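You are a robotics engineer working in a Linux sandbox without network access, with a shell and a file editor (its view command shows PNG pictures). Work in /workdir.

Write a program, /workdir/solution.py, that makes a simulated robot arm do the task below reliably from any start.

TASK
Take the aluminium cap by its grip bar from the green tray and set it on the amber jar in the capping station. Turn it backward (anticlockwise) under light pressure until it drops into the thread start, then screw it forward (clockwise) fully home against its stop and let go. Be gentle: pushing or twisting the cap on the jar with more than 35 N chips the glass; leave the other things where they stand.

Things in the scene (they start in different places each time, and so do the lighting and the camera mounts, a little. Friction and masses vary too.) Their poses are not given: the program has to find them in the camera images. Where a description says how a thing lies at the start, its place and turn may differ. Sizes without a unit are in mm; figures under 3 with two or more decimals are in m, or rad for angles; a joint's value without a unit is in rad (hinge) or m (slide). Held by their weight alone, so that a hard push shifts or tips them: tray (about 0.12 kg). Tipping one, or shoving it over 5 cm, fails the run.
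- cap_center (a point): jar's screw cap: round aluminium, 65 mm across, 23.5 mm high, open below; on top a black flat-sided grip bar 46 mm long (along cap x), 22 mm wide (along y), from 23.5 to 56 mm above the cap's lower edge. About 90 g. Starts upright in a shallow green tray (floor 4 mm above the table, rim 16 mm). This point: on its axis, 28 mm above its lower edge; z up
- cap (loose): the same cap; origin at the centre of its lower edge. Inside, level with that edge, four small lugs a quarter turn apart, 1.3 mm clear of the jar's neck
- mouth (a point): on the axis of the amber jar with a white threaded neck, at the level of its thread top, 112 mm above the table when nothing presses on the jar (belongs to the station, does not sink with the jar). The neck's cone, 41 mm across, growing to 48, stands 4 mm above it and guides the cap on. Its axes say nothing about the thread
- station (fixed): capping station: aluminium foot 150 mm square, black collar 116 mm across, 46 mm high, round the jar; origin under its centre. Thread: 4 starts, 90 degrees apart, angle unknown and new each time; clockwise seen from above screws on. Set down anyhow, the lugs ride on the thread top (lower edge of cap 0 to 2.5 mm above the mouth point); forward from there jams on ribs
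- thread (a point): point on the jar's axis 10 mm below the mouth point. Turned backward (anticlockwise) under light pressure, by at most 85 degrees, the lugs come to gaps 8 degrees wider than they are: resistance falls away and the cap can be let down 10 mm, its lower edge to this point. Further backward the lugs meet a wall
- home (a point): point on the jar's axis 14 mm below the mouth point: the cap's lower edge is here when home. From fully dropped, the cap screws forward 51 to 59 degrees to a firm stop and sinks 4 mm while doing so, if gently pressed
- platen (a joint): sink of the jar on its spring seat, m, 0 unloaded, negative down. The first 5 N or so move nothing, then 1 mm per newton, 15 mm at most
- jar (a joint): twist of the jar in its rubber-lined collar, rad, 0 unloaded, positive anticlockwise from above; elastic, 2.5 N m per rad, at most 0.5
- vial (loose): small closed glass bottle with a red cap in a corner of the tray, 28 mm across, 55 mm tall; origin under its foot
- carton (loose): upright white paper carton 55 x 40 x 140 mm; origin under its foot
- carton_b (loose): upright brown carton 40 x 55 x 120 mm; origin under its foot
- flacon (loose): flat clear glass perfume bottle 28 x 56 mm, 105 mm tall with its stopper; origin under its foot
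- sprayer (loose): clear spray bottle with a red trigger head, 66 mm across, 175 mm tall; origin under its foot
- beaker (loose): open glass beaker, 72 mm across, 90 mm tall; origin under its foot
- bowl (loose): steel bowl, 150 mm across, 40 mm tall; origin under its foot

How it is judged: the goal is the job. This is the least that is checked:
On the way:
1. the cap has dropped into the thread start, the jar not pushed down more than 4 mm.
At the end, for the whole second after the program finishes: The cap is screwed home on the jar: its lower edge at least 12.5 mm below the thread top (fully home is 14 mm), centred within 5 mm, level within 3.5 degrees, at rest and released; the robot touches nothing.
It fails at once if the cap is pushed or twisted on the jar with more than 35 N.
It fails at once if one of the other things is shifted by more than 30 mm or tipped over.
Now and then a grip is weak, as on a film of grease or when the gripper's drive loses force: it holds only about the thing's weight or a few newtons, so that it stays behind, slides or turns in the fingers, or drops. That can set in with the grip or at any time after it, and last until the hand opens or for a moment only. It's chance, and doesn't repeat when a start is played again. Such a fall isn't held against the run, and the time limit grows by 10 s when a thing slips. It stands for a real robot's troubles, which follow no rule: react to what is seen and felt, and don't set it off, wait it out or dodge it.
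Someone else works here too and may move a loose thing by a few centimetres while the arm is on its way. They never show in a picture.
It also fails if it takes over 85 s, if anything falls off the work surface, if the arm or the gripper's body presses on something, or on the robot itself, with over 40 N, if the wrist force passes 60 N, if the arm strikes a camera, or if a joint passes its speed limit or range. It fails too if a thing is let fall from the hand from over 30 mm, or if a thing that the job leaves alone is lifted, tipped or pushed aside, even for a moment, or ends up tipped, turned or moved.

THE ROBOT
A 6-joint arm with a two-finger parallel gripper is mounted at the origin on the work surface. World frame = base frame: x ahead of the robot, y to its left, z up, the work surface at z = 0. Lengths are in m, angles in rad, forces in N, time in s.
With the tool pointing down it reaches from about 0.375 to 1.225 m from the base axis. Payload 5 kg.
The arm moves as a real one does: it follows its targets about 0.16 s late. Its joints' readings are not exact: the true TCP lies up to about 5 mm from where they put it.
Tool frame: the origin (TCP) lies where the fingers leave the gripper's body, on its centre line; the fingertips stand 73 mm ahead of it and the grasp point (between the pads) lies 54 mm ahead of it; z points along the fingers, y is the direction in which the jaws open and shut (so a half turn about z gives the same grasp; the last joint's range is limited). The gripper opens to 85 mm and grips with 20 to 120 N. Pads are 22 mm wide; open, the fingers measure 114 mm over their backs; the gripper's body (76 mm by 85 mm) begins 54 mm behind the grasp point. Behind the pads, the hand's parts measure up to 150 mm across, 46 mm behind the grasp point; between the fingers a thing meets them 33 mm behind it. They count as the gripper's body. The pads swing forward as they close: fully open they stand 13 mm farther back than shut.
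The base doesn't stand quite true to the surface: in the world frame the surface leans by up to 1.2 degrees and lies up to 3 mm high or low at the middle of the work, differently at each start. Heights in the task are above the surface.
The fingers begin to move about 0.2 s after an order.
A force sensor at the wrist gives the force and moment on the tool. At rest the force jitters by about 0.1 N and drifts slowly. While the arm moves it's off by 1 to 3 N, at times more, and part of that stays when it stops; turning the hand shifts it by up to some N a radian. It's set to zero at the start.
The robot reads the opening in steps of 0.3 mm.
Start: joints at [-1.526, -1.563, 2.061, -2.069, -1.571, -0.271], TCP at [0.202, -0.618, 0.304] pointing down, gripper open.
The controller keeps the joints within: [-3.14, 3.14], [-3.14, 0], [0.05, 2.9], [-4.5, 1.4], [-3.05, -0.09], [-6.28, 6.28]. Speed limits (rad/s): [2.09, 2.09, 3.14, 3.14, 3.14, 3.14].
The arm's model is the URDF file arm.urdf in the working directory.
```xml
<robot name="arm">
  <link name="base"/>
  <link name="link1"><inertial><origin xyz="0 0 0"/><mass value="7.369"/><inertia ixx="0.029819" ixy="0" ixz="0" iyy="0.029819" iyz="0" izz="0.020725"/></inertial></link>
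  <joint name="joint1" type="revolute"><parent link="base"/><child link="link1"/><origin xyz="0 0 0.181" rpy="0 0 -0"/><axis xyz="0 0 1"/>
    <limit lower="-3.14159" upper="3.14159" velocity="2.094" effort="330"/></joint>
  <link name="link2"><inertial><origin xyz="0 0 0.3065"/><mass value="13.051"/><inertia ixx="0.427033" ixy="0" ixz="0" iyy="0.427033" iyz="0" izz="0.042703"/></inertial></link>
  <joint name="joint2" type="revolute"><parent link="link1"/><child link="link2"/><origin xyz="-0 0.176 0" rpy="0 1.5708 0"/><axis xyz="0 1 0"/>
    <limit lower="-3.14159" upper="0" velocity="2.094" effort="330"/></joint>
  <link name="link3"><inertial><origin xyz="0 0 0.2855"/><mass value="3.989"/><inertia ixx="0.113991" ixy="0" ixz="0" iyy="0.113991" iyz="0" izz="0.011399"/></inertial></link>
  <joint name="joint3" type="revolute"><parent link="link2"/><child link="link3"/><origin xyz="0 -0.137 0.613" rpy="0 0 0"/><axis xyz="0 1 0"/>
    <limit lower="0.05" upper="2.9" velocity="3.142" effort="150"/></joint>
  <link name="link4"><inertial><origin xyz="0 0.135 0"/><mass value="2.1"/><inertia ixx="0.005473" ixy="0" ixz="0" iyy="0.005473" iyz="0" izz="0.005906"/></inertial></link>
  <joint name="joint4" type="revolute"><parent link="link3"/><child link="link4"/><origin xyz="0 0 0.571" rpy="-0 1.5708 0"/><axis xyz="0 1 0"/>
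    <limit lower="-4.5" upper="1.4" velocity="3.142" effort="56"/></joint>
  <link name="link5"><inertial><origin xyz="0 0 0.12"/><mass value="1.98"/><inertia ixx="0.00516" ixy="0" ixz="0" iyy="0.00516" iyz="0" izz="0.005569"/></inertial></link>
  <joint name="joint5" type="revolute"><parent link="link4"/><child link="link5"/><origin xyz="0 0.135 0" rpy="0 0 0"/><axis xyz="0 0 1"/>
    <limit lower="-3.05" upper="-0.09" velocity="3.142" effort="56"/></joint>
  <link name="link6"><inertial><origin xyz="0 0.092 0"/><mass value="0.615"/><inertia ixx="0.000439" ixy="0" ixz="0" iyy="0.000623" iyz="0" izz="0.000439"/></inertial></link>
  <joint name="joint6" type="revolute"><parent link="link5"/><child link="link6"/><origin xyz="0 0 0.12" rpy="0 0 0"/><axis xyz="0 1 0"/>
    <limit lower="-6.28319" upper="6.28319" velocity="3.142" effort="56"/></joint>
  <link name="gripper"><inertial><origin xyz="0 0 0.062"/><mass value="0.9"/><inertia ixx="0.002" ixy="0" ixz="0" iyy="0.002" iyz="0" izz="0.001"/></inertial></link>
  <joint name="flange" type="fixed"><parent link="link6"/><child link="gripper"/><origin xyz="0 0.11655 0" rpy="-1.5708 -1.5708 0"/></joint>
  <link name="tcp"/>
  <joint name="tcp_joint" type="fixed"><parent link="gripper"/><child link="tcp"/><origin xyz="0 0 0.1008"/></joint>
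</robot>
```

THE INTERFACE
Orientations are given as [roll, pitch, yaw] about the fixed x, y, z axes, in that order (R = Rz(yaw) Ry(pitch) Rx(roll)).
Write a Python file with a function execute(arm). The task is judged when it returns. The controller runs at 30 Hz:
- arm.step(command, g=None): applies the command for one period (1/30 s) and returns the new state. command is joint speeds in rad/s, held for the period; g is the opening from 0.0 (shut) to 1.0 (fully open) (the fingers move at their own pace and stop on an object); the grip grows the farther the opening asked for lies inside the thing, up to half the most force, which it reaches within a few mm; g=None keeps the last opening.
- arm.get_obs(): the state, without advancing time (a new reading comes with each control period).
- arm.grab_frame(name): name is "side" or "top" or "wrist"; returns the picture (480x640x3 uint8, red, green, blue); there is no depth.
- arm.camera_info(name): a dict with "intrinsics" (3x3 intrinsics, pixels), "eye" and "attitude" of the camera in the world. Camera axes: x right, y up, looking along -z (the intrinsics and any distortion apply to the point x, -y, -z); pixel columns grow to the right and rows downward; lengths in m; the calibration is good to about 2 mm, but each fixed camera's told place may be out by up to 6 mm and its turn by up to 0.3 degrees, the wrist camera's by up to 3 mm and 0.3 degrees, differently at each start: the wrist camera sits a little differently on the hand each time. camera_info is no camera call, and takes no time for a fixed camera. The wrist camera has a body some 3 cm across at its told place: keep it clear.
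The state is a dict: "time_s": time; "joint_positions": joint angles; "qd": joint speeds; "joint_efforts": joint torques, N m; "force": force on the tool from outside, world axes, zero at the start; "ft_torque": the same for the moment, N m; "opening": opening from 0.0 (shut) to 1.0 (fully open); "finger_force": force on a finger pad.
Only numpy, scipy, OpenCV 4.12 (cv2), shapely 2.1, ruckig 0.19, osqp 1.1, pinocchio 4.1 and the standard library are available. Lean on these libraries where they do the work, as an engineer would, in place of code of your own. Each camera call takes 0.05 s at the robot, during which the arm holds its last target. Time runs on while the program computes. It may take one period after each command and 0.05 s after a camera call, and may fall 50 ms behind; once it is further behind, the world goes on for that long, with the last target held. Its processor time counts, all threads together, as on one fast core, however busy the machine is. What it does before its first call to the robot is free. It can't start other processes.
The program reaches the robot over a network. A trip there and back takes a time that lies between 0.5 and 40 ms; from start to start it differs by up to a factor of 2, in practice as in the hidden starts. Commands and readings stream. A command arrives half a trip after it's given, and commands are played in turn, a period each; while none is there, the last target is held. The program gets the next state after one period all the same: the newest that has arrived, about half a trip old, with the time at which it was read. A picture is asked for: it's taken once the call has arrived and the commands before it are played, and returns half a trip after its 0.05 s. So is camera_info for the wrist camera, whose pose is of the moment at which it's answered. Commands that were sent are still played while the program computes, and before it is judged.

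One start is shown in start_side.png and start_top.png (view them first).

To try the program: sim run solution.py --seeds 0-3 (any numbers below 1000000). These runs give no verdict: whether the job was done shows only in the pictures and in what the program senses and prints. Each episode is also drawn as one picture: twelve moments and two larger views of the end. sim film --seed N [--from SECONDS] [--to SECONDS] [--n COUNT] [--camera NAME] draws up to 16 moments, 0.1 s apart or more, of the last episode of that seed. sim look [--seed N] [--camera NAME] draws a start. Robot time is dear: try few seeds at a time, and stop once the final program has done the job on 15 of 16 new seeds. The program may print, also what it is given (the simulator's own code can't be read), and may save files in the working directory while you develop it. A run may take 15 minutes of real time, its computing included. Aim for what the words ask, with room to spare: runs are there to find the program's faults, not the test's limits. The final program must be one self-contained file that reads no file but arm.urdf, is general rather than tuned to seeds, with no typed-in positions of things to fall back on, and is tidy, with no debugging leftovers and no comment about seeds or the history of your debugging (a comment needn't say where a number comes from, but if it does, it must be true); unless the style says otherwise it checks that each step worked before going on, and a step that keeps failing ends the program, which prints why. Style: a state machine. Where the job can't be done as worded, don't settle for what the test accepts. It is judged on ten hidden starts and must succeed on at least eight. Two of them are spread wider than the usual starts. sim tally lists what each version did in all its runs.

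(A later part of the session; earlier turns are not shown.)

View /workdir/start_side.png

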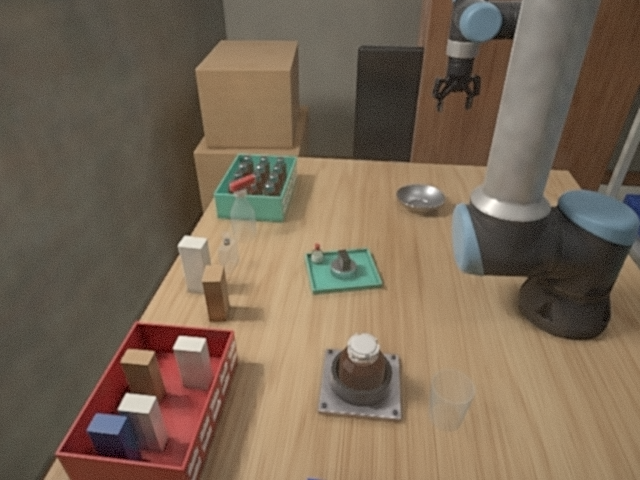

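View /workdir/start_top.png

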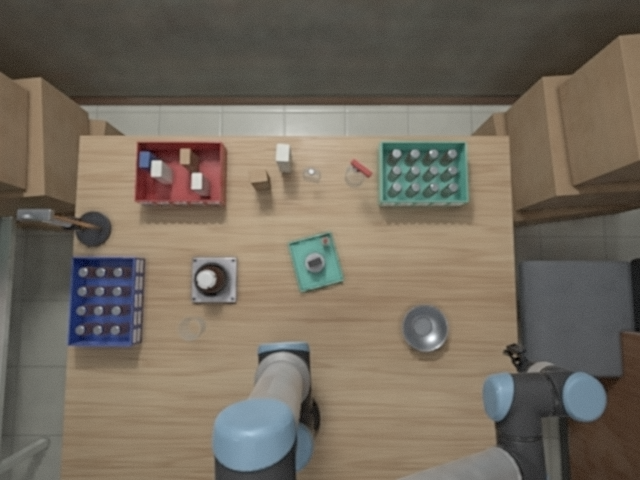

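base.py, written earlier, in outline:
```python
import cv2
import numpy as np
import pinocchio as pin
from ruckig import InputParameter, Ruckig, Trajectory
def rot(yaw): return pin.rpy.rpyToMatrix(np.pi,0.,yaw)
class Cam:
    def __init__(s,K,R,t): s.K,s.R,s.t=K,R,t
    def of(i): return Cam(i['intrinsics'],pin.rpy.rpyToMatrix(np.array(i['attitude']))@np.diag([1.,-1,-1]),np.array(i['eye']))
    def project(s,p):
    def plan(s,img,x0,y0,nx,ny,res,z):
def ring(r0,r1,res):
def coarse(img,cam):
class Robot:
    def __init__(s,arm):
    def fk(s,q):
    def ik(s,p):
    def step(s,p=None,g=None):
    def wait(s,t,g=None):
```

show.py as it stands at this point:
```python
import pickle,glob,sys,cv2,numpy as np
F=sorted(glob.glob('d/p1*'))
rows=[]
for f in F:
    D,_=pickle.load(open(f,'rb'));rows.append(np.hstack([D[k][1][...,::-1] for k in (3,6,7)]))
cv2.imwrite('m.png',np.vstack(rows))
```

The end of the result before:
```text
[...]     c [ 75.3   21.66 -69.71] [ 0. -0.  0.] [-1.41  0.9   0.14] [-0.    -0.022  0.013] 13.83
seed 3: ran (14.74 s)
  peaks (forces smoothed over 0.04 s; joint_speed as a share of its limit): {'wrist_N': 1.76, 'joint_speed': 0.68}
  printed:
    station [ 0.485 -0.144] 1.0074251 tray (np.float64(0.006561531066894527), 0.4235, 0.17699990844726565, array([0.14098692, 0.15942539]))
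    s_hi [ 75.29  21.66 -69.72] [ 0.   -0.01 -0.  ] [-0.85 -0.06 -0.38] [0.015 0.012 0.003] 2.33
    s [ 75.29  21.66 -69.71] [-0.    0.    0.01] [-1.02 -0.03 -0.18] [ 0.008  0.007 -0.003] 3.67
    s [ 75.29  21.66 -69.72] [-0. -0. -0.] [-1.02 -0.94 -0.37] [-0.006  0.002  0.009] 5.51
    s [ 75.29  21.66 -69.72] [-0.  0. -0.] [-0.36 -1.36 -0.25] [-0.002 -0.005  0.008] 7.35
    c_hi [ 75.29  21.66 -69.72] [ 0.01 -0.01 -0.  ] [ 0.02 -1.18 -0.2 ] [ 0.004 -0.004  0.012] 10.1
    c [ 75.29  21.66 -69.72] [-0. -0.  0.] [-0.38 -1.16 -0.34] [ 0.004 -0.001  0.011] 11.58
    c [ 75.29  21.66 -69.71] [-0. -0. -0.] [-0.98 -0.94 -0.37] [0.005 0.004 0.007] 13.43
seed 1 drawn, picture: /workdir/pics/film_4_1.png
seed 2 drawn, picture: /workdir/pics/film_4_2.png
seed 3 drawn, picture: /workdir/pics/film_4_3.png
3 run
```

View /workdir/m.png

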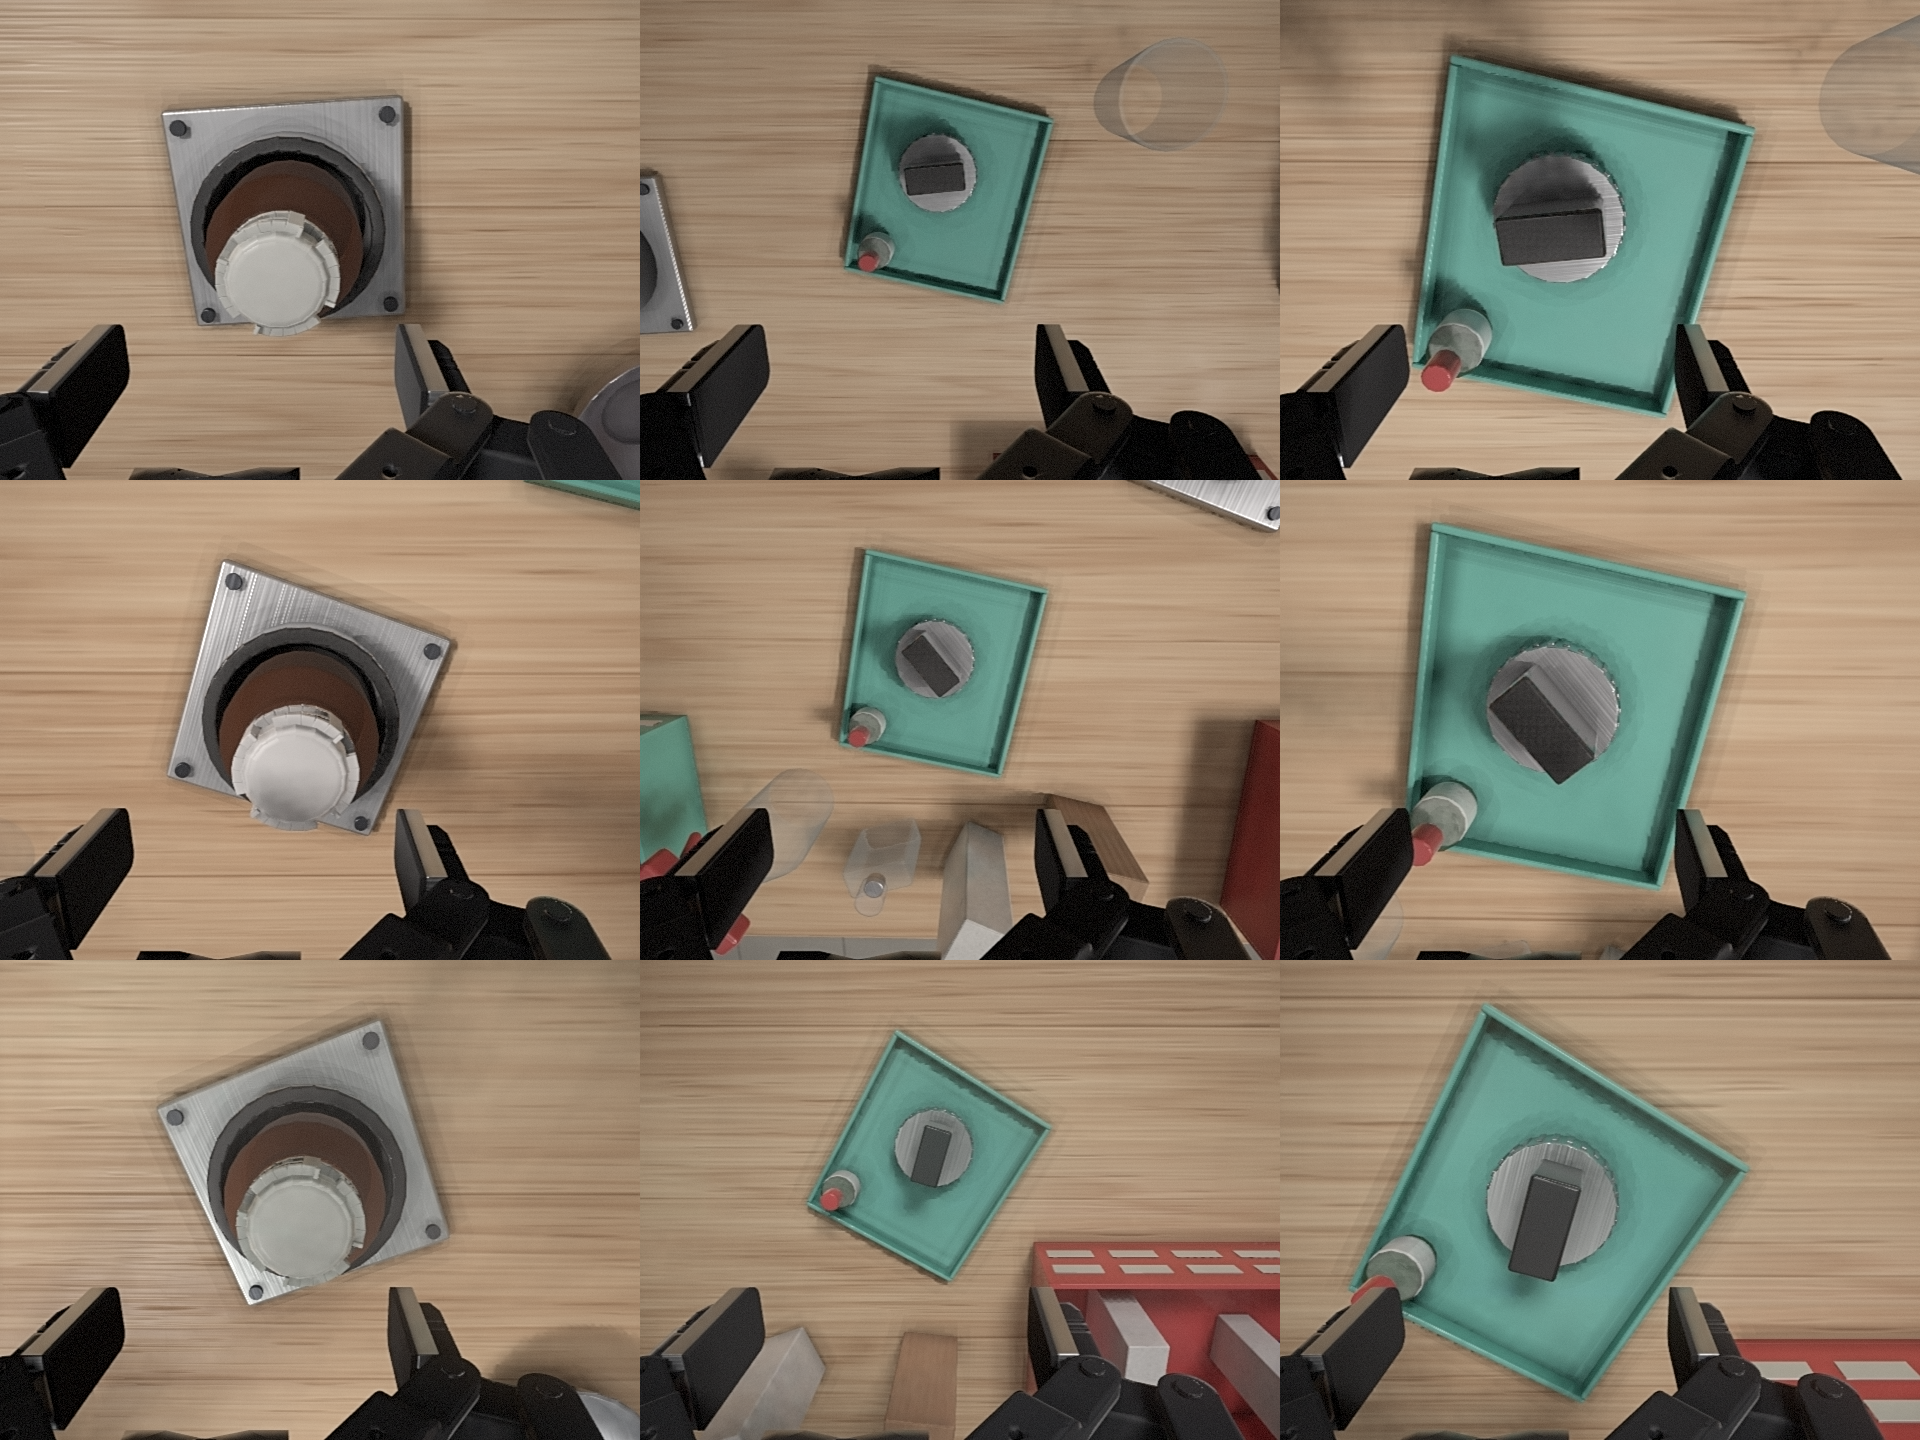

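```bash
cd /workdir; cat > show.py <<'E'
import pickle,glob,sys,cv2,numpy as np
from base import *
rows=[]
for f in sorted(glob.glob('d/p1*')):
    D,_=pickle.load(open(f,'rb'));st,tr=coarse(D[0][1],Cam.of(D[0][2]))
    r=[Cam.of(D[k][2]).plan(D[k][1],st[0]-.04,st[1]-.04,480,480,.08/480,.114) for k in (3,4,5)]
    r.append(Cam.of(D[7][2]).plan(D[7][1],tr[0]-.07,tr[1]-.06,480,480,.12/480,.06))
    rows.append(np.hstack(r)[...,::-1])
cv2.imwrite('m.png',np.vstack(rows))
E
python show.py
```

View /workdir/m.png

```text
station [ 0.485 -0.144] 1.0074251 tray (np.float64(0.006561531066894527), 0.4235, 0.17699990844726565, array([0.14098692, 0.15942539]))
station [0.455 0.168] 1.0111156 tray (np.float64(0.005675689697265618), 0.6623285369873047, -0.057212448120117165, array([0.14058202, 0.15990633]))
station [ 0.518 -0.213] 0.97544765 tray (np.float64(0.005140602111816411), 0.6179685363769531, 0.13925944519042976, array([0.13946282, 0.16039658]))
```

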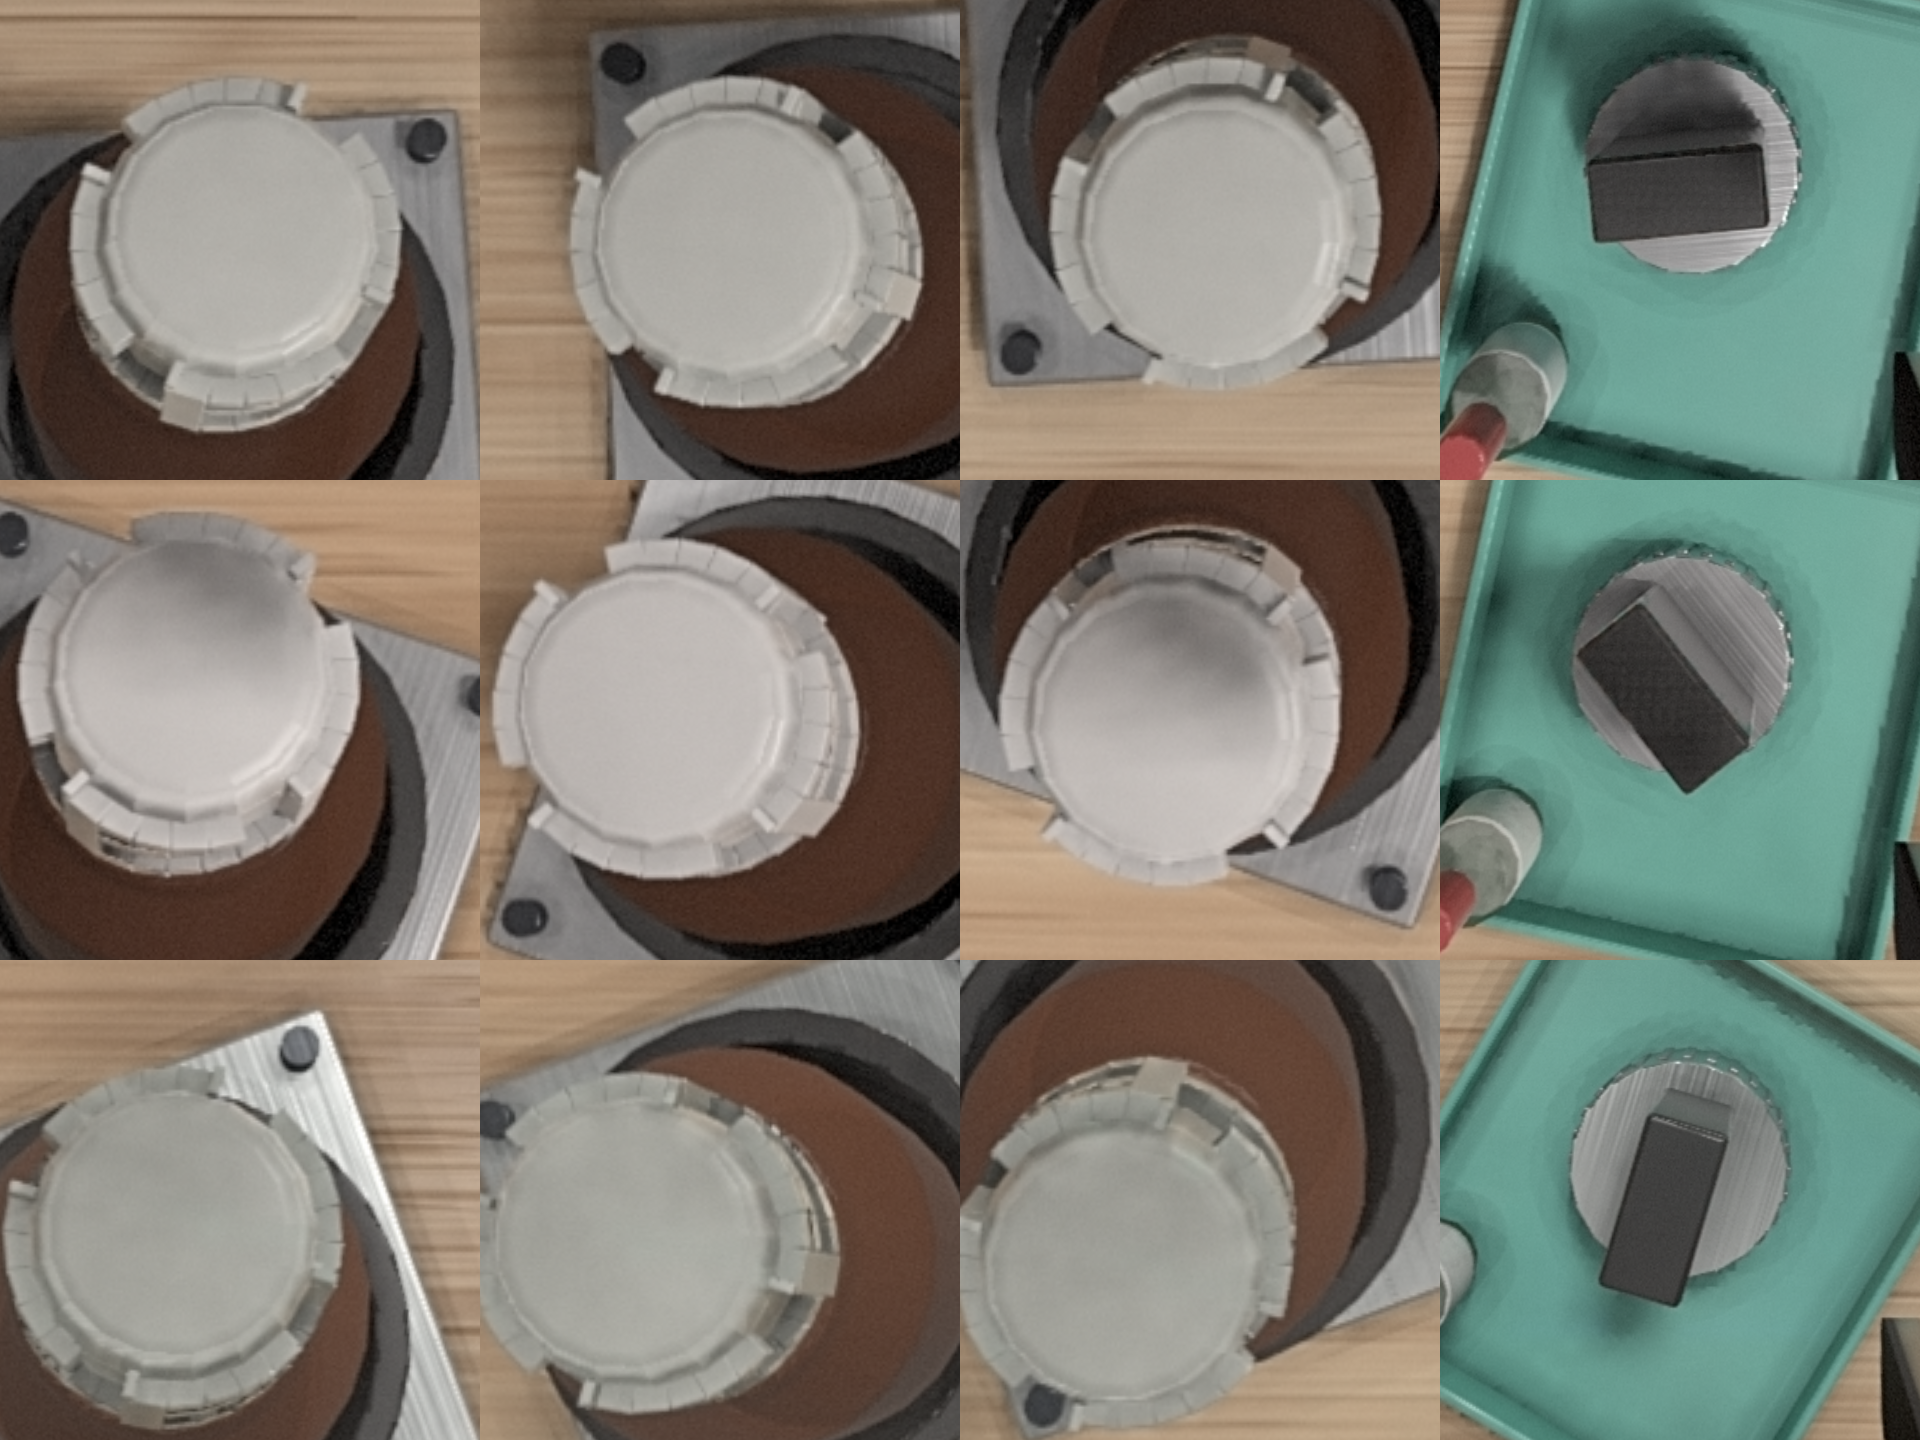

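```bash
cd /workdir; cat > part_vision.py <<'E'
"""Screw the aluminium cap onto the amber jar.

The top camera finds the station and the tray. The wrist camera measures the
jar's neck and the cap, and watches the cap in the hand. The wrist force sensor
guides seating, finding the thread start and screwing home.
Units: m, rad, N, s. Yaw is positive anticlockwise seen from above.
"""
from collections import Counter, deque
from dataclasses import dataclass

import cv2
import numpy as np
import pinocchio as pin
from ruckig import InputParameter, Ruckig, Trajectory

DT = 1 / 30
UP = np.array([0.0, 0.0, 1.0])

# The things. The cap's heights are above its lower edge.
CAP_RADIUS, CAP_TOP = 0.032, 0.0235
BAR_HALF, BAR_TOP = np.array([0.023, 0.011]), 0.056
TRAY_SIZE, TRAY_FLOOR = np.array([0.14, 0.16]), 0.004
MOUTH_HEIGHT, THREAD_RADIUS = 0.112, 0.0275


# ---------------------------------------------------------------- vision

@dataclass
class View:
    """A picture with its camera: pose has x right, y down, z along the line of sight."""
    image: np.ndarray
    intrinsics: np.ndarray
    pose: pin.SE3

    def project(self, points):
        pixels = (points - self.pose.translation) @ self.pose.rotation @ self.intrinsics.T
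        return pixels[:, :2] / pixels[:, 2:]

    def plan(self, centre, z, half, cell):
        """The picture laid onto a level square about centre: columns along x, rows along y."""
        n = round(half / cell)
        corner = np.r_[np.asarray(centre) - n * cell, z] - self.pose.translation
        grid = np.column_stack([[cell, 0, 0], [0, cell, 0], corner])
        return cv2.warpPerspective(
            self.image, self.intrinsics @ self.pose.rotation.T @ grid, (2 * n + 1, 2 * n + 1),
            flags=cv2.INTER_LINEAR | cv2.WARP_INVERSE_MAP, borderMode=cv2.BORDER_REPLICATE)


def peak(score, centre, cell):
    """Place and value of the highest score on a plan about centre."""
    _, value, _, place = cv2.minMaxLoc(score)
    return centre + (np.array(place) - len(score) // 2) * cell, value


def ring_mean(plane, inner, outer, cell):
    n = int(outer / cell) + 1
    radius = np.hypot(*np.mgrid[-n:n + 1, -n:n + 1]) * cell
    kernel = ((radius >= inner) & (radius <= outer)).astype(np.float32)
    return cv2.filter2D(plane, -1, kernel / kernel.sum())


def circle(radius, z, count):
    """Points and tangents of a level circle."""
    angle = np.linspace(0, 2 * np.pi, count, endpoint=False)
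    cos, sin = np.cos(angle), np.sin(angle)
    return np.c_[radius * cos, radius * sin, np.full(count, z)], np.c_[-sin, cos, 0 * cos]


def bar_outline():
    """Points and tangents of the edge of the grip bar's top face."""
    points, tangents = [], []
    for along, count in ((0, 20), (1, 12)):
        for side in (-1, 1):
            edge = np.full((count, 3), BAR_TOP)
            edge[:, along] = np.linspace(-0.85, 0.85, count) * BAR_HALF[along]
            edge[:, 1 - along] = side * BAR_HALF[1 - along]
            points.append(edge)
            tangents.append(np.tile(np.eye(3)[along], (count, 1)))
    return np.vstack(points), np.vstack(tangents)


def cap_outline(eye):
    """The bar's top edge and that part of the cap's rim which the bar doesn't hide from eye."""
    points, tangents = circle(CAP_RADIUS, CAP_TOP, 72)
    hidden = np.zeros(len(points), bool)
    for z in np.linspace(CAP_TOP, BAR_TOP, 12):
        sight = points + (eye - points) * (z - CAP_TOP) / (eye[2] - CAP_TOP)
        hidden |= (np.abs(sight[:, :2]) < BAR_HALF + 0.002).all(axis=1)
    bar_points, bar_tangents = bar_outline()
    return np.vstack([bar_points, points[~hidden]]), np.vstack([bar_tangents, tangents[~hidden]])


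def neck_outline(_eye):
    return circle(THREAD_RADIUS, 0.0, 120)


def edge_offsets(tone, pixels, normals, reach):
    """Distance along each normal to the best edge within reach, and that edge's contrast."""
    steps = np.arange(-reach - 1, reach + 1.01, 0.5)
    grid = (pixels[:, None] + steps[:, None] * normals[:, None]).astype(np.float32)
    profile = cv2.remap(tone, grid, None, cv2.INTER_LINEAR, borderMode=cv2.BORDER_REPLICATE)
    contrast = np.linalg.norm(profile[:, 2:] - profile[:, :-2], axis=2)
    steps, rows = steps[1:-1], np.arange(len(pixels))
    best = 1 + (contrast * np.exp(-0.5 * (steps / reach) ** 2))[:, 1:-1].argmax(axis=1)
    before, at, after = (contrast[rows, best + k] for k in (-1, 0, 1))
    fraction = np.clip(0.5 * (after - before) / np.maximum(2 * at - before - after, 1e-6), -1, 1)
    return steps[best] + 0.5 * fraction, at


def fit_outline(views, outline, start, freedom, reaches=(6, 6, 4, 3, 2, 2)):
    """Move a pose until the outline lies on the edges in the views.

    freedom is the expected error of start, along and about its own axes.
    Returns the pose and the share of the outline that found an edge.
    """
    tones = [cv2.GaussianBlur(np.log(v.image + np.float32(15)), (0, 0), 0.8) for v in views]
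    freedom = np.maximum(freedom, 1e-7)
    pose = start
    for reach in reaches:
        slopes, offsets, contrasts = [], [], []
        for view, tone in zip(views, tones):
            points, tangents = outline(pose.actInv(view.pose.translation))

            def seen(local):
                return view.project(local @ pose.rotation.T + pose.translation)

            pixels = seen(points)
            normals = (seen(points + 1e-4 * tangents) - pixels)[:, ::-1] * [1, -1]
            normals /= np.linalg.norm(normals, axis=1, keepdims=True)
            motions = [*np.eye(3), *(np.cross(axis, points) for axis in np.eye(3))]
            slopes.append(np.column_stack(
                [((seen(points + 1e-5 * m) - pixels) * normals).sum(axis=1) / 1e-5 for m in motions]))
            offset, contrast = edge_offsets(tone, pixels, normals, reach)
            offsets.append(offset)
            contrasts.append(contrast)
        slope, offset, contrast = np.vstack(slopes), np.hstack(offsets), np.hstack(contrasts)
        moved = pin.log6(start.actInv(pose)).vector
        step = np.zeros(6)
        for _ in range(4):
            weight = np.minimum(contrast / 0.2, 1) ** 2 / (1 + ((offset - slope @ step) / (0.3 * reach)) ** 2)
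            step = np.linalg.solve(slope.T * weight @ slope + np.diag(freedom ** -2),
                                   slope.T * weight @ offset - moved / freedom ** 2)
        pose = pose * pin.exp6(step)
    return pose, np.mean((np.abs(offset - slope @ step) < 1.0) & (contrast > 0.08))


def edge_field(plan):
    """Edge direction as cosine and sine of the doubled angle, fading where the edge is faint."""
    tone = cv2.GaussianBlur(np.log(plan + np.float32(15)), (0, 0), 0.8)
    gx, gy = (cv2.Sobel(tone, -1, *order, scale=1 / 8) for order in ((1, 0), (0, 1)))
    xx, yy, xy = (cv2.transform(product, np.ones((1, 3))) for product in (gx * gx, gy * gy, gx * gy))
    energy = xx + yy + 0.07 ** 2
    return (xx - yy) / energy, 2 * xy / energy


def outline_score(field, points, tangents, cell):
    """How well an outline agrees with an edge field, for every place of the outline."""
    cells = np.round(points[:, :2] / cell).astype(int)
    n = np.abs(cells).max()
    doubled = 2 * np.arctan2(tangents[:, 0], -tangents[:, 1])
    score = 0
    for plane, weights in zip(field, (np.cos(doubled), np.sin(doubled))):
        kernel = np.zeros((2 * n + 1, 2 * n + 1), np.float32)
        np.add.at(kernel, (cells[:, 1] + n, cells[:, 0] + n), weights / len(points))
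        score = score + cv2.filter2D(plane, -1, kernel, borderType=cv2.BORDER_CONSTANT)
    return score


def yaw_matrix(yaw):
    return pin.rpy.rpyToMatrix(0.0, 0.0, yaw)


def find_station(view, centre, half):
    """Rough place of the station: a dark collar between a white neck and a bright foot."""
    cell = 0.003

    def brightness(z, inner, outer):
        grey = cv2.cvtColor(view.plan(centre, z, half, cell), cv2.COLOR_RGB2GRAY)
        return ring_mean(np.log(grey + np.float32(10)), inner, outer, cell)

    bright = np.minimum(brightness(MOUTH_HEIGHT, 0, 0.018), brightness(0.01, 0.063, 0.073))
    place, contrast = peak(bright - brightness(0.046, 0.040, 0.055), centre, cell)
    return place if contrast > 0.3 else None


def find_tray(view, centre, half):
    """Rough place of the green patch that has the tray's size."""
    cell = 0.003
    hsv = cv2.cvtColor(view.plan(centre, 0.01, half, cell), cv2.COLOR_RGB2HSV)
    green = cv2.inRange(hsv, (60, 50, 35), (100, 255, 255))
    place, least = None, 0.08
    for contour in cv2.findContours(green, cv2.RETR_EXTERNAL, cv2.CHAIN_APPROX_SIMPLE)[0]:
        middle, size, _ = cv2.minAreaRect(contour)
        misfit = np.abs(np.sort(size) * cell - TRAY_SIZE).sum()
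        if misfit < least:
            place, least = centre + (np.array(middle) - len(green) // 2) * cell, misfit
    return place


def find_neck(view, centre):
    """The mouth point in a view from straight above: a white disc on amber."""
    cell = 0.001
    blue = np.log(view.plan(centre, MOUTH_HEIGHT, 0.08, cell)[..., 2] + np.float32(10))
    score = ring_mean(blue, 0.015, THREAD_RADIUS, cell) - ring_mean(blue, THREAD_RADIUS, 0.034, cell)
    start = pin.SE3(np.eye(3), np.r_[peak(score, centre, cell)[0], MOUTH_HEIGHT])
    pose, support = fit_outline([view], neck_outline, start, [0.005, 0.005, 0.01, 0, 0, 0])
    return pose.translation if support > 0.5 else None


CAP_FREEDOM = np.array([0.005, 0.005, 0.01, 0.05, 0.05, 0.1])
CAP_SUPPORT = 0.65


def find_cap(view, centre, half, z):
    """Pose of the cap, if it stands more or less upright near height z within half of centre."""
    cell = 0.0015
    field = edge_field(view.plan(centre, z + CAP_TOP, half + CAP_RADIUS, cell))
    discs = outline_score(field, *circle(CAP_RADIUS, 0.0, 120), cell)
    points, tangents = bar_outline()
    best, best_support = None, CAP_SUPPORT
    for _ in range(4):
        disc, _ = peak(discs, centre, cell)
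        cv2.circle(discs, cv2.minMaxLoc(discs)[3], 4, -1.0, cv2.FILLED)
        field = edge_field(view.plan(disc, z + BAR_TOP, 0.042, cell))
        bars = []
        for yaw in np.radians(np.arange(0, 180, 5)):
            turn = yaw_matrix(yaw)
            score = outline_score(field, points @ turn.T, tangents @ turn.T, cell)
            bars.append((*peak(score[18:-18, 18:-18], disc, cell), turn))
        bar, _, turn = max(bars, key=lambda found: found[1])
        axis = np.r_[bar - disc, BAR_TOP - CAP_TOP]
        rotation = pin.Quaternion.FromTwoVectors(UP, axis).matrix() @ turn
        start = pin.SE3(rotation, np.r_[disc, z + CAP_TOP] - CAP_TOP * rotation[:, 2])
        pose, support = fit_outline([view], cap_outline, start, CAP_FREEDOM)
        if support > best_support:
            best, best_support = pose, support
        if support > 0.8:
            break
    return best
E
cat > t1.py <<'E'
import pickle,glob,time
from part_vision import *
import part_vision as pv
np.set_printoptions(precision=4,suppress=True)
def V(d):
    i=d[2];return View(d[1],i['intrinsics'],pin.SE3(pin.rpy.rpyToMatrix(np.array(i['attitude']))@np.diag([1.,-1,-1]),np.array(i['eye'])))
of=pv.fit_outline
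def f(*a,**k):
    r=of(*a,**k);print('   sup',round(r[1],2),end='');return r
pv.fit_outline=f
for fn in sorted(glob.glob('d/p1*')):
    D,_=pickle.load(open(fn,'rb'))
    c=np.array([.6,0]);st=find_station(V(D[0]),c,.5);tr=find_tray(V(D[0]),c,.5);print(st,tr)
    print(find_neck(V(D[2]),st))
    for k in (6,7,8):
        t=time.time();p=find_cap(V(D[k]),tr,.1,.004);print(p.translation,np.degrees(pin.rpy.matrixToRpy(p.rotation)),time.time()-t)
    for k in (2,3): print(find_cap(V(D[k]),st,.1,.004), find_cap(V(D[k]),st,.03,.11))
E
python t1.py
```

```text
[ 0.486 -0.144] [0.4232 0.1756]
   sup 0.63[ 0.4883 -0.1454  0.1241]
   sup 0.98[ 0.4063  0.1761 -0.004 ] [-1.7619 -0.3187 95.3583] 0.06650447845458984
   sup 0.84[ 0.4056  0.1758 -0.0027] [-1.8747 -0.1115 95.6263] 0.06564188003540039
   sup 0.94[ 0.4044  0.1735 -0.0023] [-1.0496  0.0979 95.706 ] 0.06699013710021973
   sup 0.35   sup 0.32   sup 0.5   sup 0.3   sup 0.44   sup 0.3   sup 0.38   sup 0.23None None
   sup 0.34   sup 0.21   sup 0.25   sup 0.29   sup 0.29   sup 0.4   sup 0.32   sup 0.3None None
[0.456 0.168] [ 0.6615 -0.0583]
   sup 0.68[0.4541 0.1587 0.1296]
   sup 0.89[ 0.649  -0.0609 -0.0004] [ 0.217  -0.5808 38.6356] 0.06976675987243652
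   sup 0.81[ 0.648  -0.0613  0.0009] [ 0.3595 -0.404  38.5136] 0.06884551048278809
   sup 0.9[ 0.6462 -0.0668  0.0011] [-0.2046 -0.2332 38.5996] 0.06655526161193848
   sup 0.35   sup 0.39   sup 0.3   sup 0.4   sup 0.46   sup 0.31   sup 0.27   sup 0.38None None
   sup 0.25   sup 0.28   sup 0.2   sup 0.3   sup 0.41   sup 0.3   sup 0.27   sup 0.36None None
[ 0.519 -0.213] [0.6183 0.1384]
   sup 0.79[ 0.5268 -0.2245  0.1235]
   sup 0.98[ 0.6125  0.1345 -0.0003] [  0.2287   0.1777 163.3046] 0.06432533264160156
   sup 0.93[0.6117 0.1343 0.001 ] [  0.2982   0.4552 163.5506] 0.06423521041870117
   sup 0.92[0.607  0.1324 0.0003] [  0.7194  -0.5918 163.346 ] 0.06403136253356934
   sup 0.28   sup 0.38   sup 0.3   sup 0.3   sup 0.3   sup 0.27   sup 0.28   sup 0.4None None
   sup 0.26   sup 0.24   sup 0.22   sup 0.19   sup 0.33   sup 0.31   sup 0.22   sup 0.31None None
```

```bash
cd /workdir; cat > part_robot.py <<'E'


# ---------------------------------------------------------------- robot

def tool_frame(pose):
    """The frame of the tool pointing down at pose = (x, y, z, yaw)."""
    return pin.SE3(pin.rpy.rpyToMatrix(np.pi, 0.0, pose[3]), np.array(pose[:3]))


def azimuth(point):
    return np.arctan2(point[1], point[0])


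class Robot:
    """The arm, commanded by the pose (x, y, z, yaw) of its TCP with the tool pointing down."""

    def __init__(self, arm):
        self.model = pin.buildModelFromUrdf("arm.urdf")
        self.data = self.model.createData()
        self.tcp = self.model.getFrameId("tcp")
        self.arm = arm
        self.obs = arm.get_obs()
        self.joint_target = np.array(self.obs["joint_positions"])
        self.target = self.pose()
        self.mount = self.frame().actInv(self.told_camera("wrist")[1])
        self.intrinsics = self.told_camera("wrist")[0]
        self.recent = deque(maxlen=8)

    def frame(self, joints=None):
        joints = self.obs["joint_positions"] if joints is None else joints
        pin.framesForwardKinematics(self.model, self.data, np.asarray(joints))
        return self.data.oMf[self.tcp].copy()

    def pose(self):
        joints = self.obs["joint_positions"]
        return np.r_[self.frame().translation, joints[0] - joints[5]]

    def wrench(self):
        """Force, and moment about the vertical."""
        return np.r_[self.obs["force"], self.obs["ft_torque"][2]]

    def gap(self):
        return self.obs["opening"] * FULL_GAP

    def told_camera(self, name):
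        info = self.arm.camera_info(name)
        rotation = pin.rpy.rpyToMatrix(np.array(info["attitude"])) * [1, -1, -1]
        return np.array(info["intrinsics"]), pin.SE3(rotation, np.array(info["eye"]))

    def top_view(self):
        return View(self.arm.grab_frame("top"), *self.told_camera("top"))

    def wrist_view(self):
        self.settle()
        return View(self.arm.grab_frame("wrist"), self.intrinsics, self.frame() * self.mount)

    def step(self, target=None, gap=None):
        """Send one period's command towards target."""
        if target is not None:
            self.target = np.array(target, float)
        goal, joints = tool_frame(self.target), self.joint_target
        for _ in range(2):
            error = pin.log6(self.frame(joints).actInv(goal)).vector
            jacobian = pin.computeFrameJacobian(self.model, self.data, joints, self.tcp)
            joints = joints + np.linalg.solve(jacobian, error)
        limit = 0.85 * self.model.velocityLimit
        speeds = np.clip((joints - self.joint_target) / DT, -limit, limit)
        self.joint_target = self.joint_target + speeds * DT
        self.obs = self.arm.step(speeds, None if gap is None else gap / FULL_GAP)
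        self.recent.append(self.wrench())

    def wait(self, seconds, gap=None):
        for _ in range(round(seconds / DT)):
            self.step(gap=gap)

    def settle(self):
        for _ in range(20):
            self.step()
            if np.abs(self.obs["joint_positions"] - self.joint_target).max() < 2e-4:
                return

    def resting_wrench(self):
        self.settle()
        self.wait(self.recent.maxlen * DT)
        return np.mean(self.recent, axis=0)

    def move(self, goal, speed=0.5, gap=None, stop=lambda: False):
        """Go to goal, swinging round the base. Brakes and returns False if stop() comes true."""
        def polar(pose):
            return [np.hypot(*pose[:2]), azimuth(pose), pose[2], pose[3] - azimuth(pose)]

        def play(trajectory, time):
            radius, angle, z, twist = trajectory.at_time(min(time, trajectory.duration))[0]
            self.step([radius * np.cos(angle), radius * np.sin(angle), z, angle + twist], gap)

        request, trajectory = InputParameter(4), Trajectory(4)
        request.current_position, request.target_position = polar(self.target), polar(goal)
        request.synchronization = Synchronization.Phase
        request.max_velocity = [speed, 2 * speed, speed, 2.2]
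        request.max_acceleration = [1.2, 2.0, 1.2, 5.0]
        request.max_jerk = [8.0, 12.0, 8.0, 30.0]
        Ruckig(4).calculate(request, trajectory)
        for time in np.arange(DT, trajectory.duration + DT, DT):
            play(trajectory, time)
            if stop():
                (request.current_position, request.current_velocity,
                 request.current_acceleration) = trajectory.at_time(time)
                request.control_interface = ControlInterface.Velocity
                Ruckig(4).calculate(request, trajectory)
                for braking in np.arange(DT, trajectory.duration + DT, DT):
                    play(trajectory, braking)
                return False
        return True

    def move_to_height(self, z, **options):
        return self.move([*self.target[:2], z, self.target[3]], **options)
E
sed -i 's/^from ruckig import.*/from ruckig import ControlInterface, InputParameter, Ruckig, Synchronization, Trajectory/; s/^UP = .*/&\nFULL_GAP = 0.085/' part_vision.py
cat > part_dbg.py <<'E'


import pickle as _pk, time as _tm
_execute=execute
class _Spy:
    def __init__(s,a): s.a=a;s.log=[];s.pics=[]
    def get_obs(s): return s.a.get_obs()
    def camera_info(s,n): return s.a.camera_info(n)
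    def grab_frame(s,n): return s.a.grab_frame(n)
    def step(s,c,g=None): return s.a.step(c,g)
_LOG=[];_PICS=[]
_st=Robot.step
def _step(s,*a,**k):
    _st(s,*a,**k);o=s.obs
    _LOG.append(np.r_[o['time_s'],s.target,s.pose(),o['force'],o['ft_torque'],o['opening']*85,o['finger_force']])
Robot.step=_step
_wv=Robot.wrist_view;_tv=Robot.top_view
def _rec(f):
    def g(s):
        v=f(s);_PICS.append((s.obs['time_s'],v.image,v.intrinsics,v.pose.homogeneous,s.frame().homogeneous));return v
    return g
Robot.wrist_view=_rec(_wv);Robot.top_view=_rec(_tv)
def execute(arm):
    np.set_printoptions(precision=4,suppress=True,linewidth=150)
    try: _execute(arm)
    finally:
        n='d/r_%d.pkl'%(_tm.time_ns()//1000%10**10);print(n);_pk.dump((_PICS,np.array(_LOG)),open(n,'wb'))
E
cat > probe.py <<'E'

def execute(arm):
    r=Robot(arm);v=r.top_view();c=np.array([.6,0]);st=find_station(v,c,.5);tr=find_tray(v,c,.5)
    P=[];place=st
    for yaw in azimuth(st)+np.array([-1,1])*np.pi/2:
        off=tool_frame([0,0,0,yaw]).act(r.mount.translation)
        r.move([*(place-off[:2]),.27,yaw]);P.append(find_neck(r.wrist_view(),place));place=P[0][:2]
    mouth=np.mean(P,0);d=r.frame().rotation.T@((P[0]-P[1])/2*[1,1,0]);r.mount.translation=r.mount.translation+d;print(P,d)
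    r.move([*tr,.27,yaw]);v1=r.wrist_view();cap=find_cap(v1,tr,.1,.004);print(cap.translation)
    y=pin.rpy.matrixToRpy(cap.rotation)[2];a=azimuth(tr)+np.pi/2;y=a+(y-a)%np.pi
    r.move([*cap.translation[:2],.27,y],gap=.045);r.move_to_height(cap.translation[2]+.056+.02+.073)
    v2=r.wrist_view();c2,s=fit_outline([v2],cap_outline,cap,CAP_FREEDOM);print(c2.translation,s)
    cap,s=fit_outline([v1,v2],cap_outline,c2,CAP_FREEDOM);print(cap.translation,s,np.degrees(pin.rpy.matrixToRpy(cap.rotation)))
    y+=(pin.rpy.matrixToRpy(cap.rotation)[2]-y+np.pi/2)%np.pi-np.pi/2
    H=.073+.029
    r.move([*cap.translation[:2],cap.translation[2]+H,y],speed=.1);r.wrist_view();r.wait(1.2,gap=0);r.wrist_view()
    r.move_to_height(.25);r.wrist_view()
    r.move([*mouth[:2],.25,np.pi/2]);r.move_to_height(mouth[2]+H+.012);r.wrist_view();w0=r.resting_wrench()
    def press(rate,F=6):
        w=r.wrench()-w0;t=r.target.copy()
        t[2]+=np.clip(r.pose()[2]+.0006*(w[2]-F)-t[2],-.008*DT,.02*DT);t[3]+=rate*DT;r.step(t);return w
    while press(0)[2]<4: pass
    for _ in range(15): press(0)
    print('contact',r.pose()[2]-H-mouth[2],r.obs['time_s']);r.wrist_view();y0=r.target[3];w=r.wrench()-w0
    for _ in range(400):
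        w=press(.35*(w[2]>3))
        if r.pose()[2]-H-mouth[2]<-.007 and w[2]>4 or abs(w[3])>.45: break
    for _ in range(15): press(0)
    print('drop',r.pose()[2]-H-mouth[2],np.degrees(r.target[3]-y0),r.obs['time_s']);r.wrist_view();y0=r.target[3]
    for _ in range(150):
        if press(-.35)[3]>.3: break
    for _ in range(15): w=press(0)
    print('home',r.pose()[2]-H-mouth[2],np.degrees(r.target[3]-y0),w,r.obs['time_s']);r.wrist_view()
    for _ in range(60):
        if press(.15,3)[3]<.1: break
    r.wait(.3);r.wait(.8,gap=.045);r.wrist_view();r.move_to_height(r.target[2]+.05)
    cap=find_cap(r.wrist_view(),mouth[:2],.02,mouth[2]-.014);print(cap.translation-mouth,np.degrees(pin.rpy.matrixToRpy(cap.rotation)))
E
cat part_vision.py part_robot.py probe.py part_dbg.py > p2.py; sim run p2.py --seeds 1-3
cat > plot.py <<'E'
import pickle,sys,cv2,numpy as np
def plot(L,t0,t1,W=900):
    L=L[(L[:,0]>=t0)&(L[:,0]<=t1)];out=[]
    for name,cols,k in (('z',(3,7),1e3),('yaw',(4,8),57.3),('xy',(5,6),1e3),('F',(9,10,11),1),('T',(12,13,14),1),('grip',(15,16),1)):
        im=np.full((170,W,3),255,np.uint8);Y=L[:,cols]*k
        if name=='xy':Y=Y-Y[len(Y)//2]
        lo,hi=Y.min(),Y.max()+1e-6
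        for t in range(int(t0)+1,int(L[-1,0])+1):
            x=int((t-t0)/(L[-1,0]-t0)*W);cv2.line(im,(x,0),(x,170),(230,)*3);cv2.putText(im,str(t),(x,166),0,.35,(0,0,0))
        for y in np.linspace(lo,hi,5):
            v=int(160-(y-lo)/(hi-lo)*150);cv2.line(im,(0,v),(W,v),(230,)*3);cv2.putText(im,'%.2f'%y,(0,v+4),0,.4,(0,0,0))
        for y,c in zip(Y.T,((0,0,255),(0,160,0),(255,0,0))):
            cv2.polylines(im,[np.c_[(L[:,0]-t0)/(L[-1,0]-t0)*W,160-(y-lo)/(hi-lo)*150].astype(np.int32)],False,c,1,cv2.LINE_AA)
        cv2.putText(im,name,(70,14),0,.5,(0,0,0));out.append(im)
    return np.vstack(out)
if __name__=='__main__':
    a=sys.argv[1:];cv2.imwrite('m.png',np.hstack([plot(pickle.load(open(a[i],'rb'))[1],float(a[i+1]),float(a[i+2]),min(1200,1950*3//len(a))) for i in range(0,len(a),3)]))
E
```

```text
seed 1: stopped at 29.38 s: the program stopped with an error, or used up its computing time (29.38 s)
  peaks (forces smoothed over 0.04 s; joint_speed as a share of its limit): {'wrist_N': 6.37, 'joint_speed': 0.7}
  printed:
    Traceback (most recent call last):
      File "/workdir/p2.py", line 418, in execute
        try: _execute(arm)
             ~~~~~~~~^^^^^
      File "/workdir/p2.py", line 393, in execute
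        cap=find_cap(r.wrist_view(),mouth[:2],.02,mouth[2]-.014);print(cap.translation-mouth,np.degrees(pin.rpy.matrixToRpy(cap.rotation)))
                                                                       ^^^^^^^^^^^^^^^
    AttributeError: 'NoneType' object has no attribute 'translation'
    [array([ 0.5278, -0.2237,  0.1196]), array([ 0.5244, -0.2264,  0.12  ])] [ 0.0019  0.0011 -0.    ]
    [ 0.6081  0.1347 -0.0009]
    [0.6095 0.1349 0.0005] 0.8306451612903226
    [0.6087 0.1355 0.0018] 0.8645418326693227 [  0.3207  -0.7655 163.469 ]
    contact -0.00812995588370169 19.3
    drop -0.00835038399455762 0.6684507609859631 20.5917
    home -0.008153764433906752 -64.17127305465245 [ 0.2079 -1.5637  5.8482  0.4661] 25.0417
    d/r_7845333389.pkl
seed 2: ran (30.57 s)
  peaks (forces smoothed over 0.04 s; joint_speed as a share of its limit): {'wrist_N': 6.08, 'joint_speed': 0.7}
  printed:
    [array([0.4489, 0.1633, 0.1208]), array([0.454 , 0.1593, 0.1215])] [ 0.0027 -0.0017 -0.    ]
    [ 0.6459 -0.0635 -0.    ]
    [ 0.6465 -0.0612  0.0006] 0.7983870967741935
    [ 0.6458 -0.0625  0.0019] 0.7782258064516129 [ 0.226  -1.1098 38.7709]
    contact -0.00691333857039933 20.4583
    drop -0.00916035900895229 13.369015219719262 22.7333
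    home -0.009169164291061127 -17.379719785635043 [-2.2361 -1.9806  5.749   0.4715] 24.85
    [ 0.     -0.0025 -0.0108] [ -0.4597   0.5101 100.0739]
    d/r_7839984435.pkl
seed 3: stopped at 30.82 s: the program stopped with an error, or used up its computing time (30.82 s)
  peaks (forces smoothed over 0.04 s; joint_speed as a share of its limit): {'wrist_N': 13.51, 'joint_speed': 0.71}
  printed:
    Traceback (most recent call last):
      File "/workdir/p2.py", line 418, in execute
        try: _execute(arm)
             ~~~~~~~~^^^^^
      File "/workdir/p2.py", line 393, in execute
        cap=find_cap(r.wrist_view(),mouth[:2],.02,mouth[2]-.014);print(cap.translation-mouth,np.degrees(pin.rpy.matrixToRpy(cap.rotation)))
                                                                       ^^^^^^^^^^^^^^^
    AttributeError: 'NoneType' object has no attribute 'translation'
    [array([ 0.4831, -0.1425,  0.1157]), array([ 0.4844, -0.1439,  0.1159])] [ 0.0005 -0.0008 -0.    ]
    [ 0.4034  0.1742 -0.0035]
    [ 0.4043  0.1769 -0.0026] 0.7983870967741935
    [ 0.4039  0.1753 -0.0009] 0.728744939271255 [-1.2668 -0.2247 95.8635]
    contact -0.008184534367063623 21.3
    drop -0.008150397500930023 0.6684507609859631 22.5833
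    home -0.008095319659954664 -72.19268218648396 [-0.8445 -0.0684  5.4467  0.4482] 27.4333
    d/r_7842170266.pkl
seed 1 drawn, picture: /workdir/pics/film_7_1.png
seed 2 drawn, picture: /workdir/pics/film_7_2.png
seed 3 drawn, picture: /workdir/pics/film_7_3.png
3 run
```

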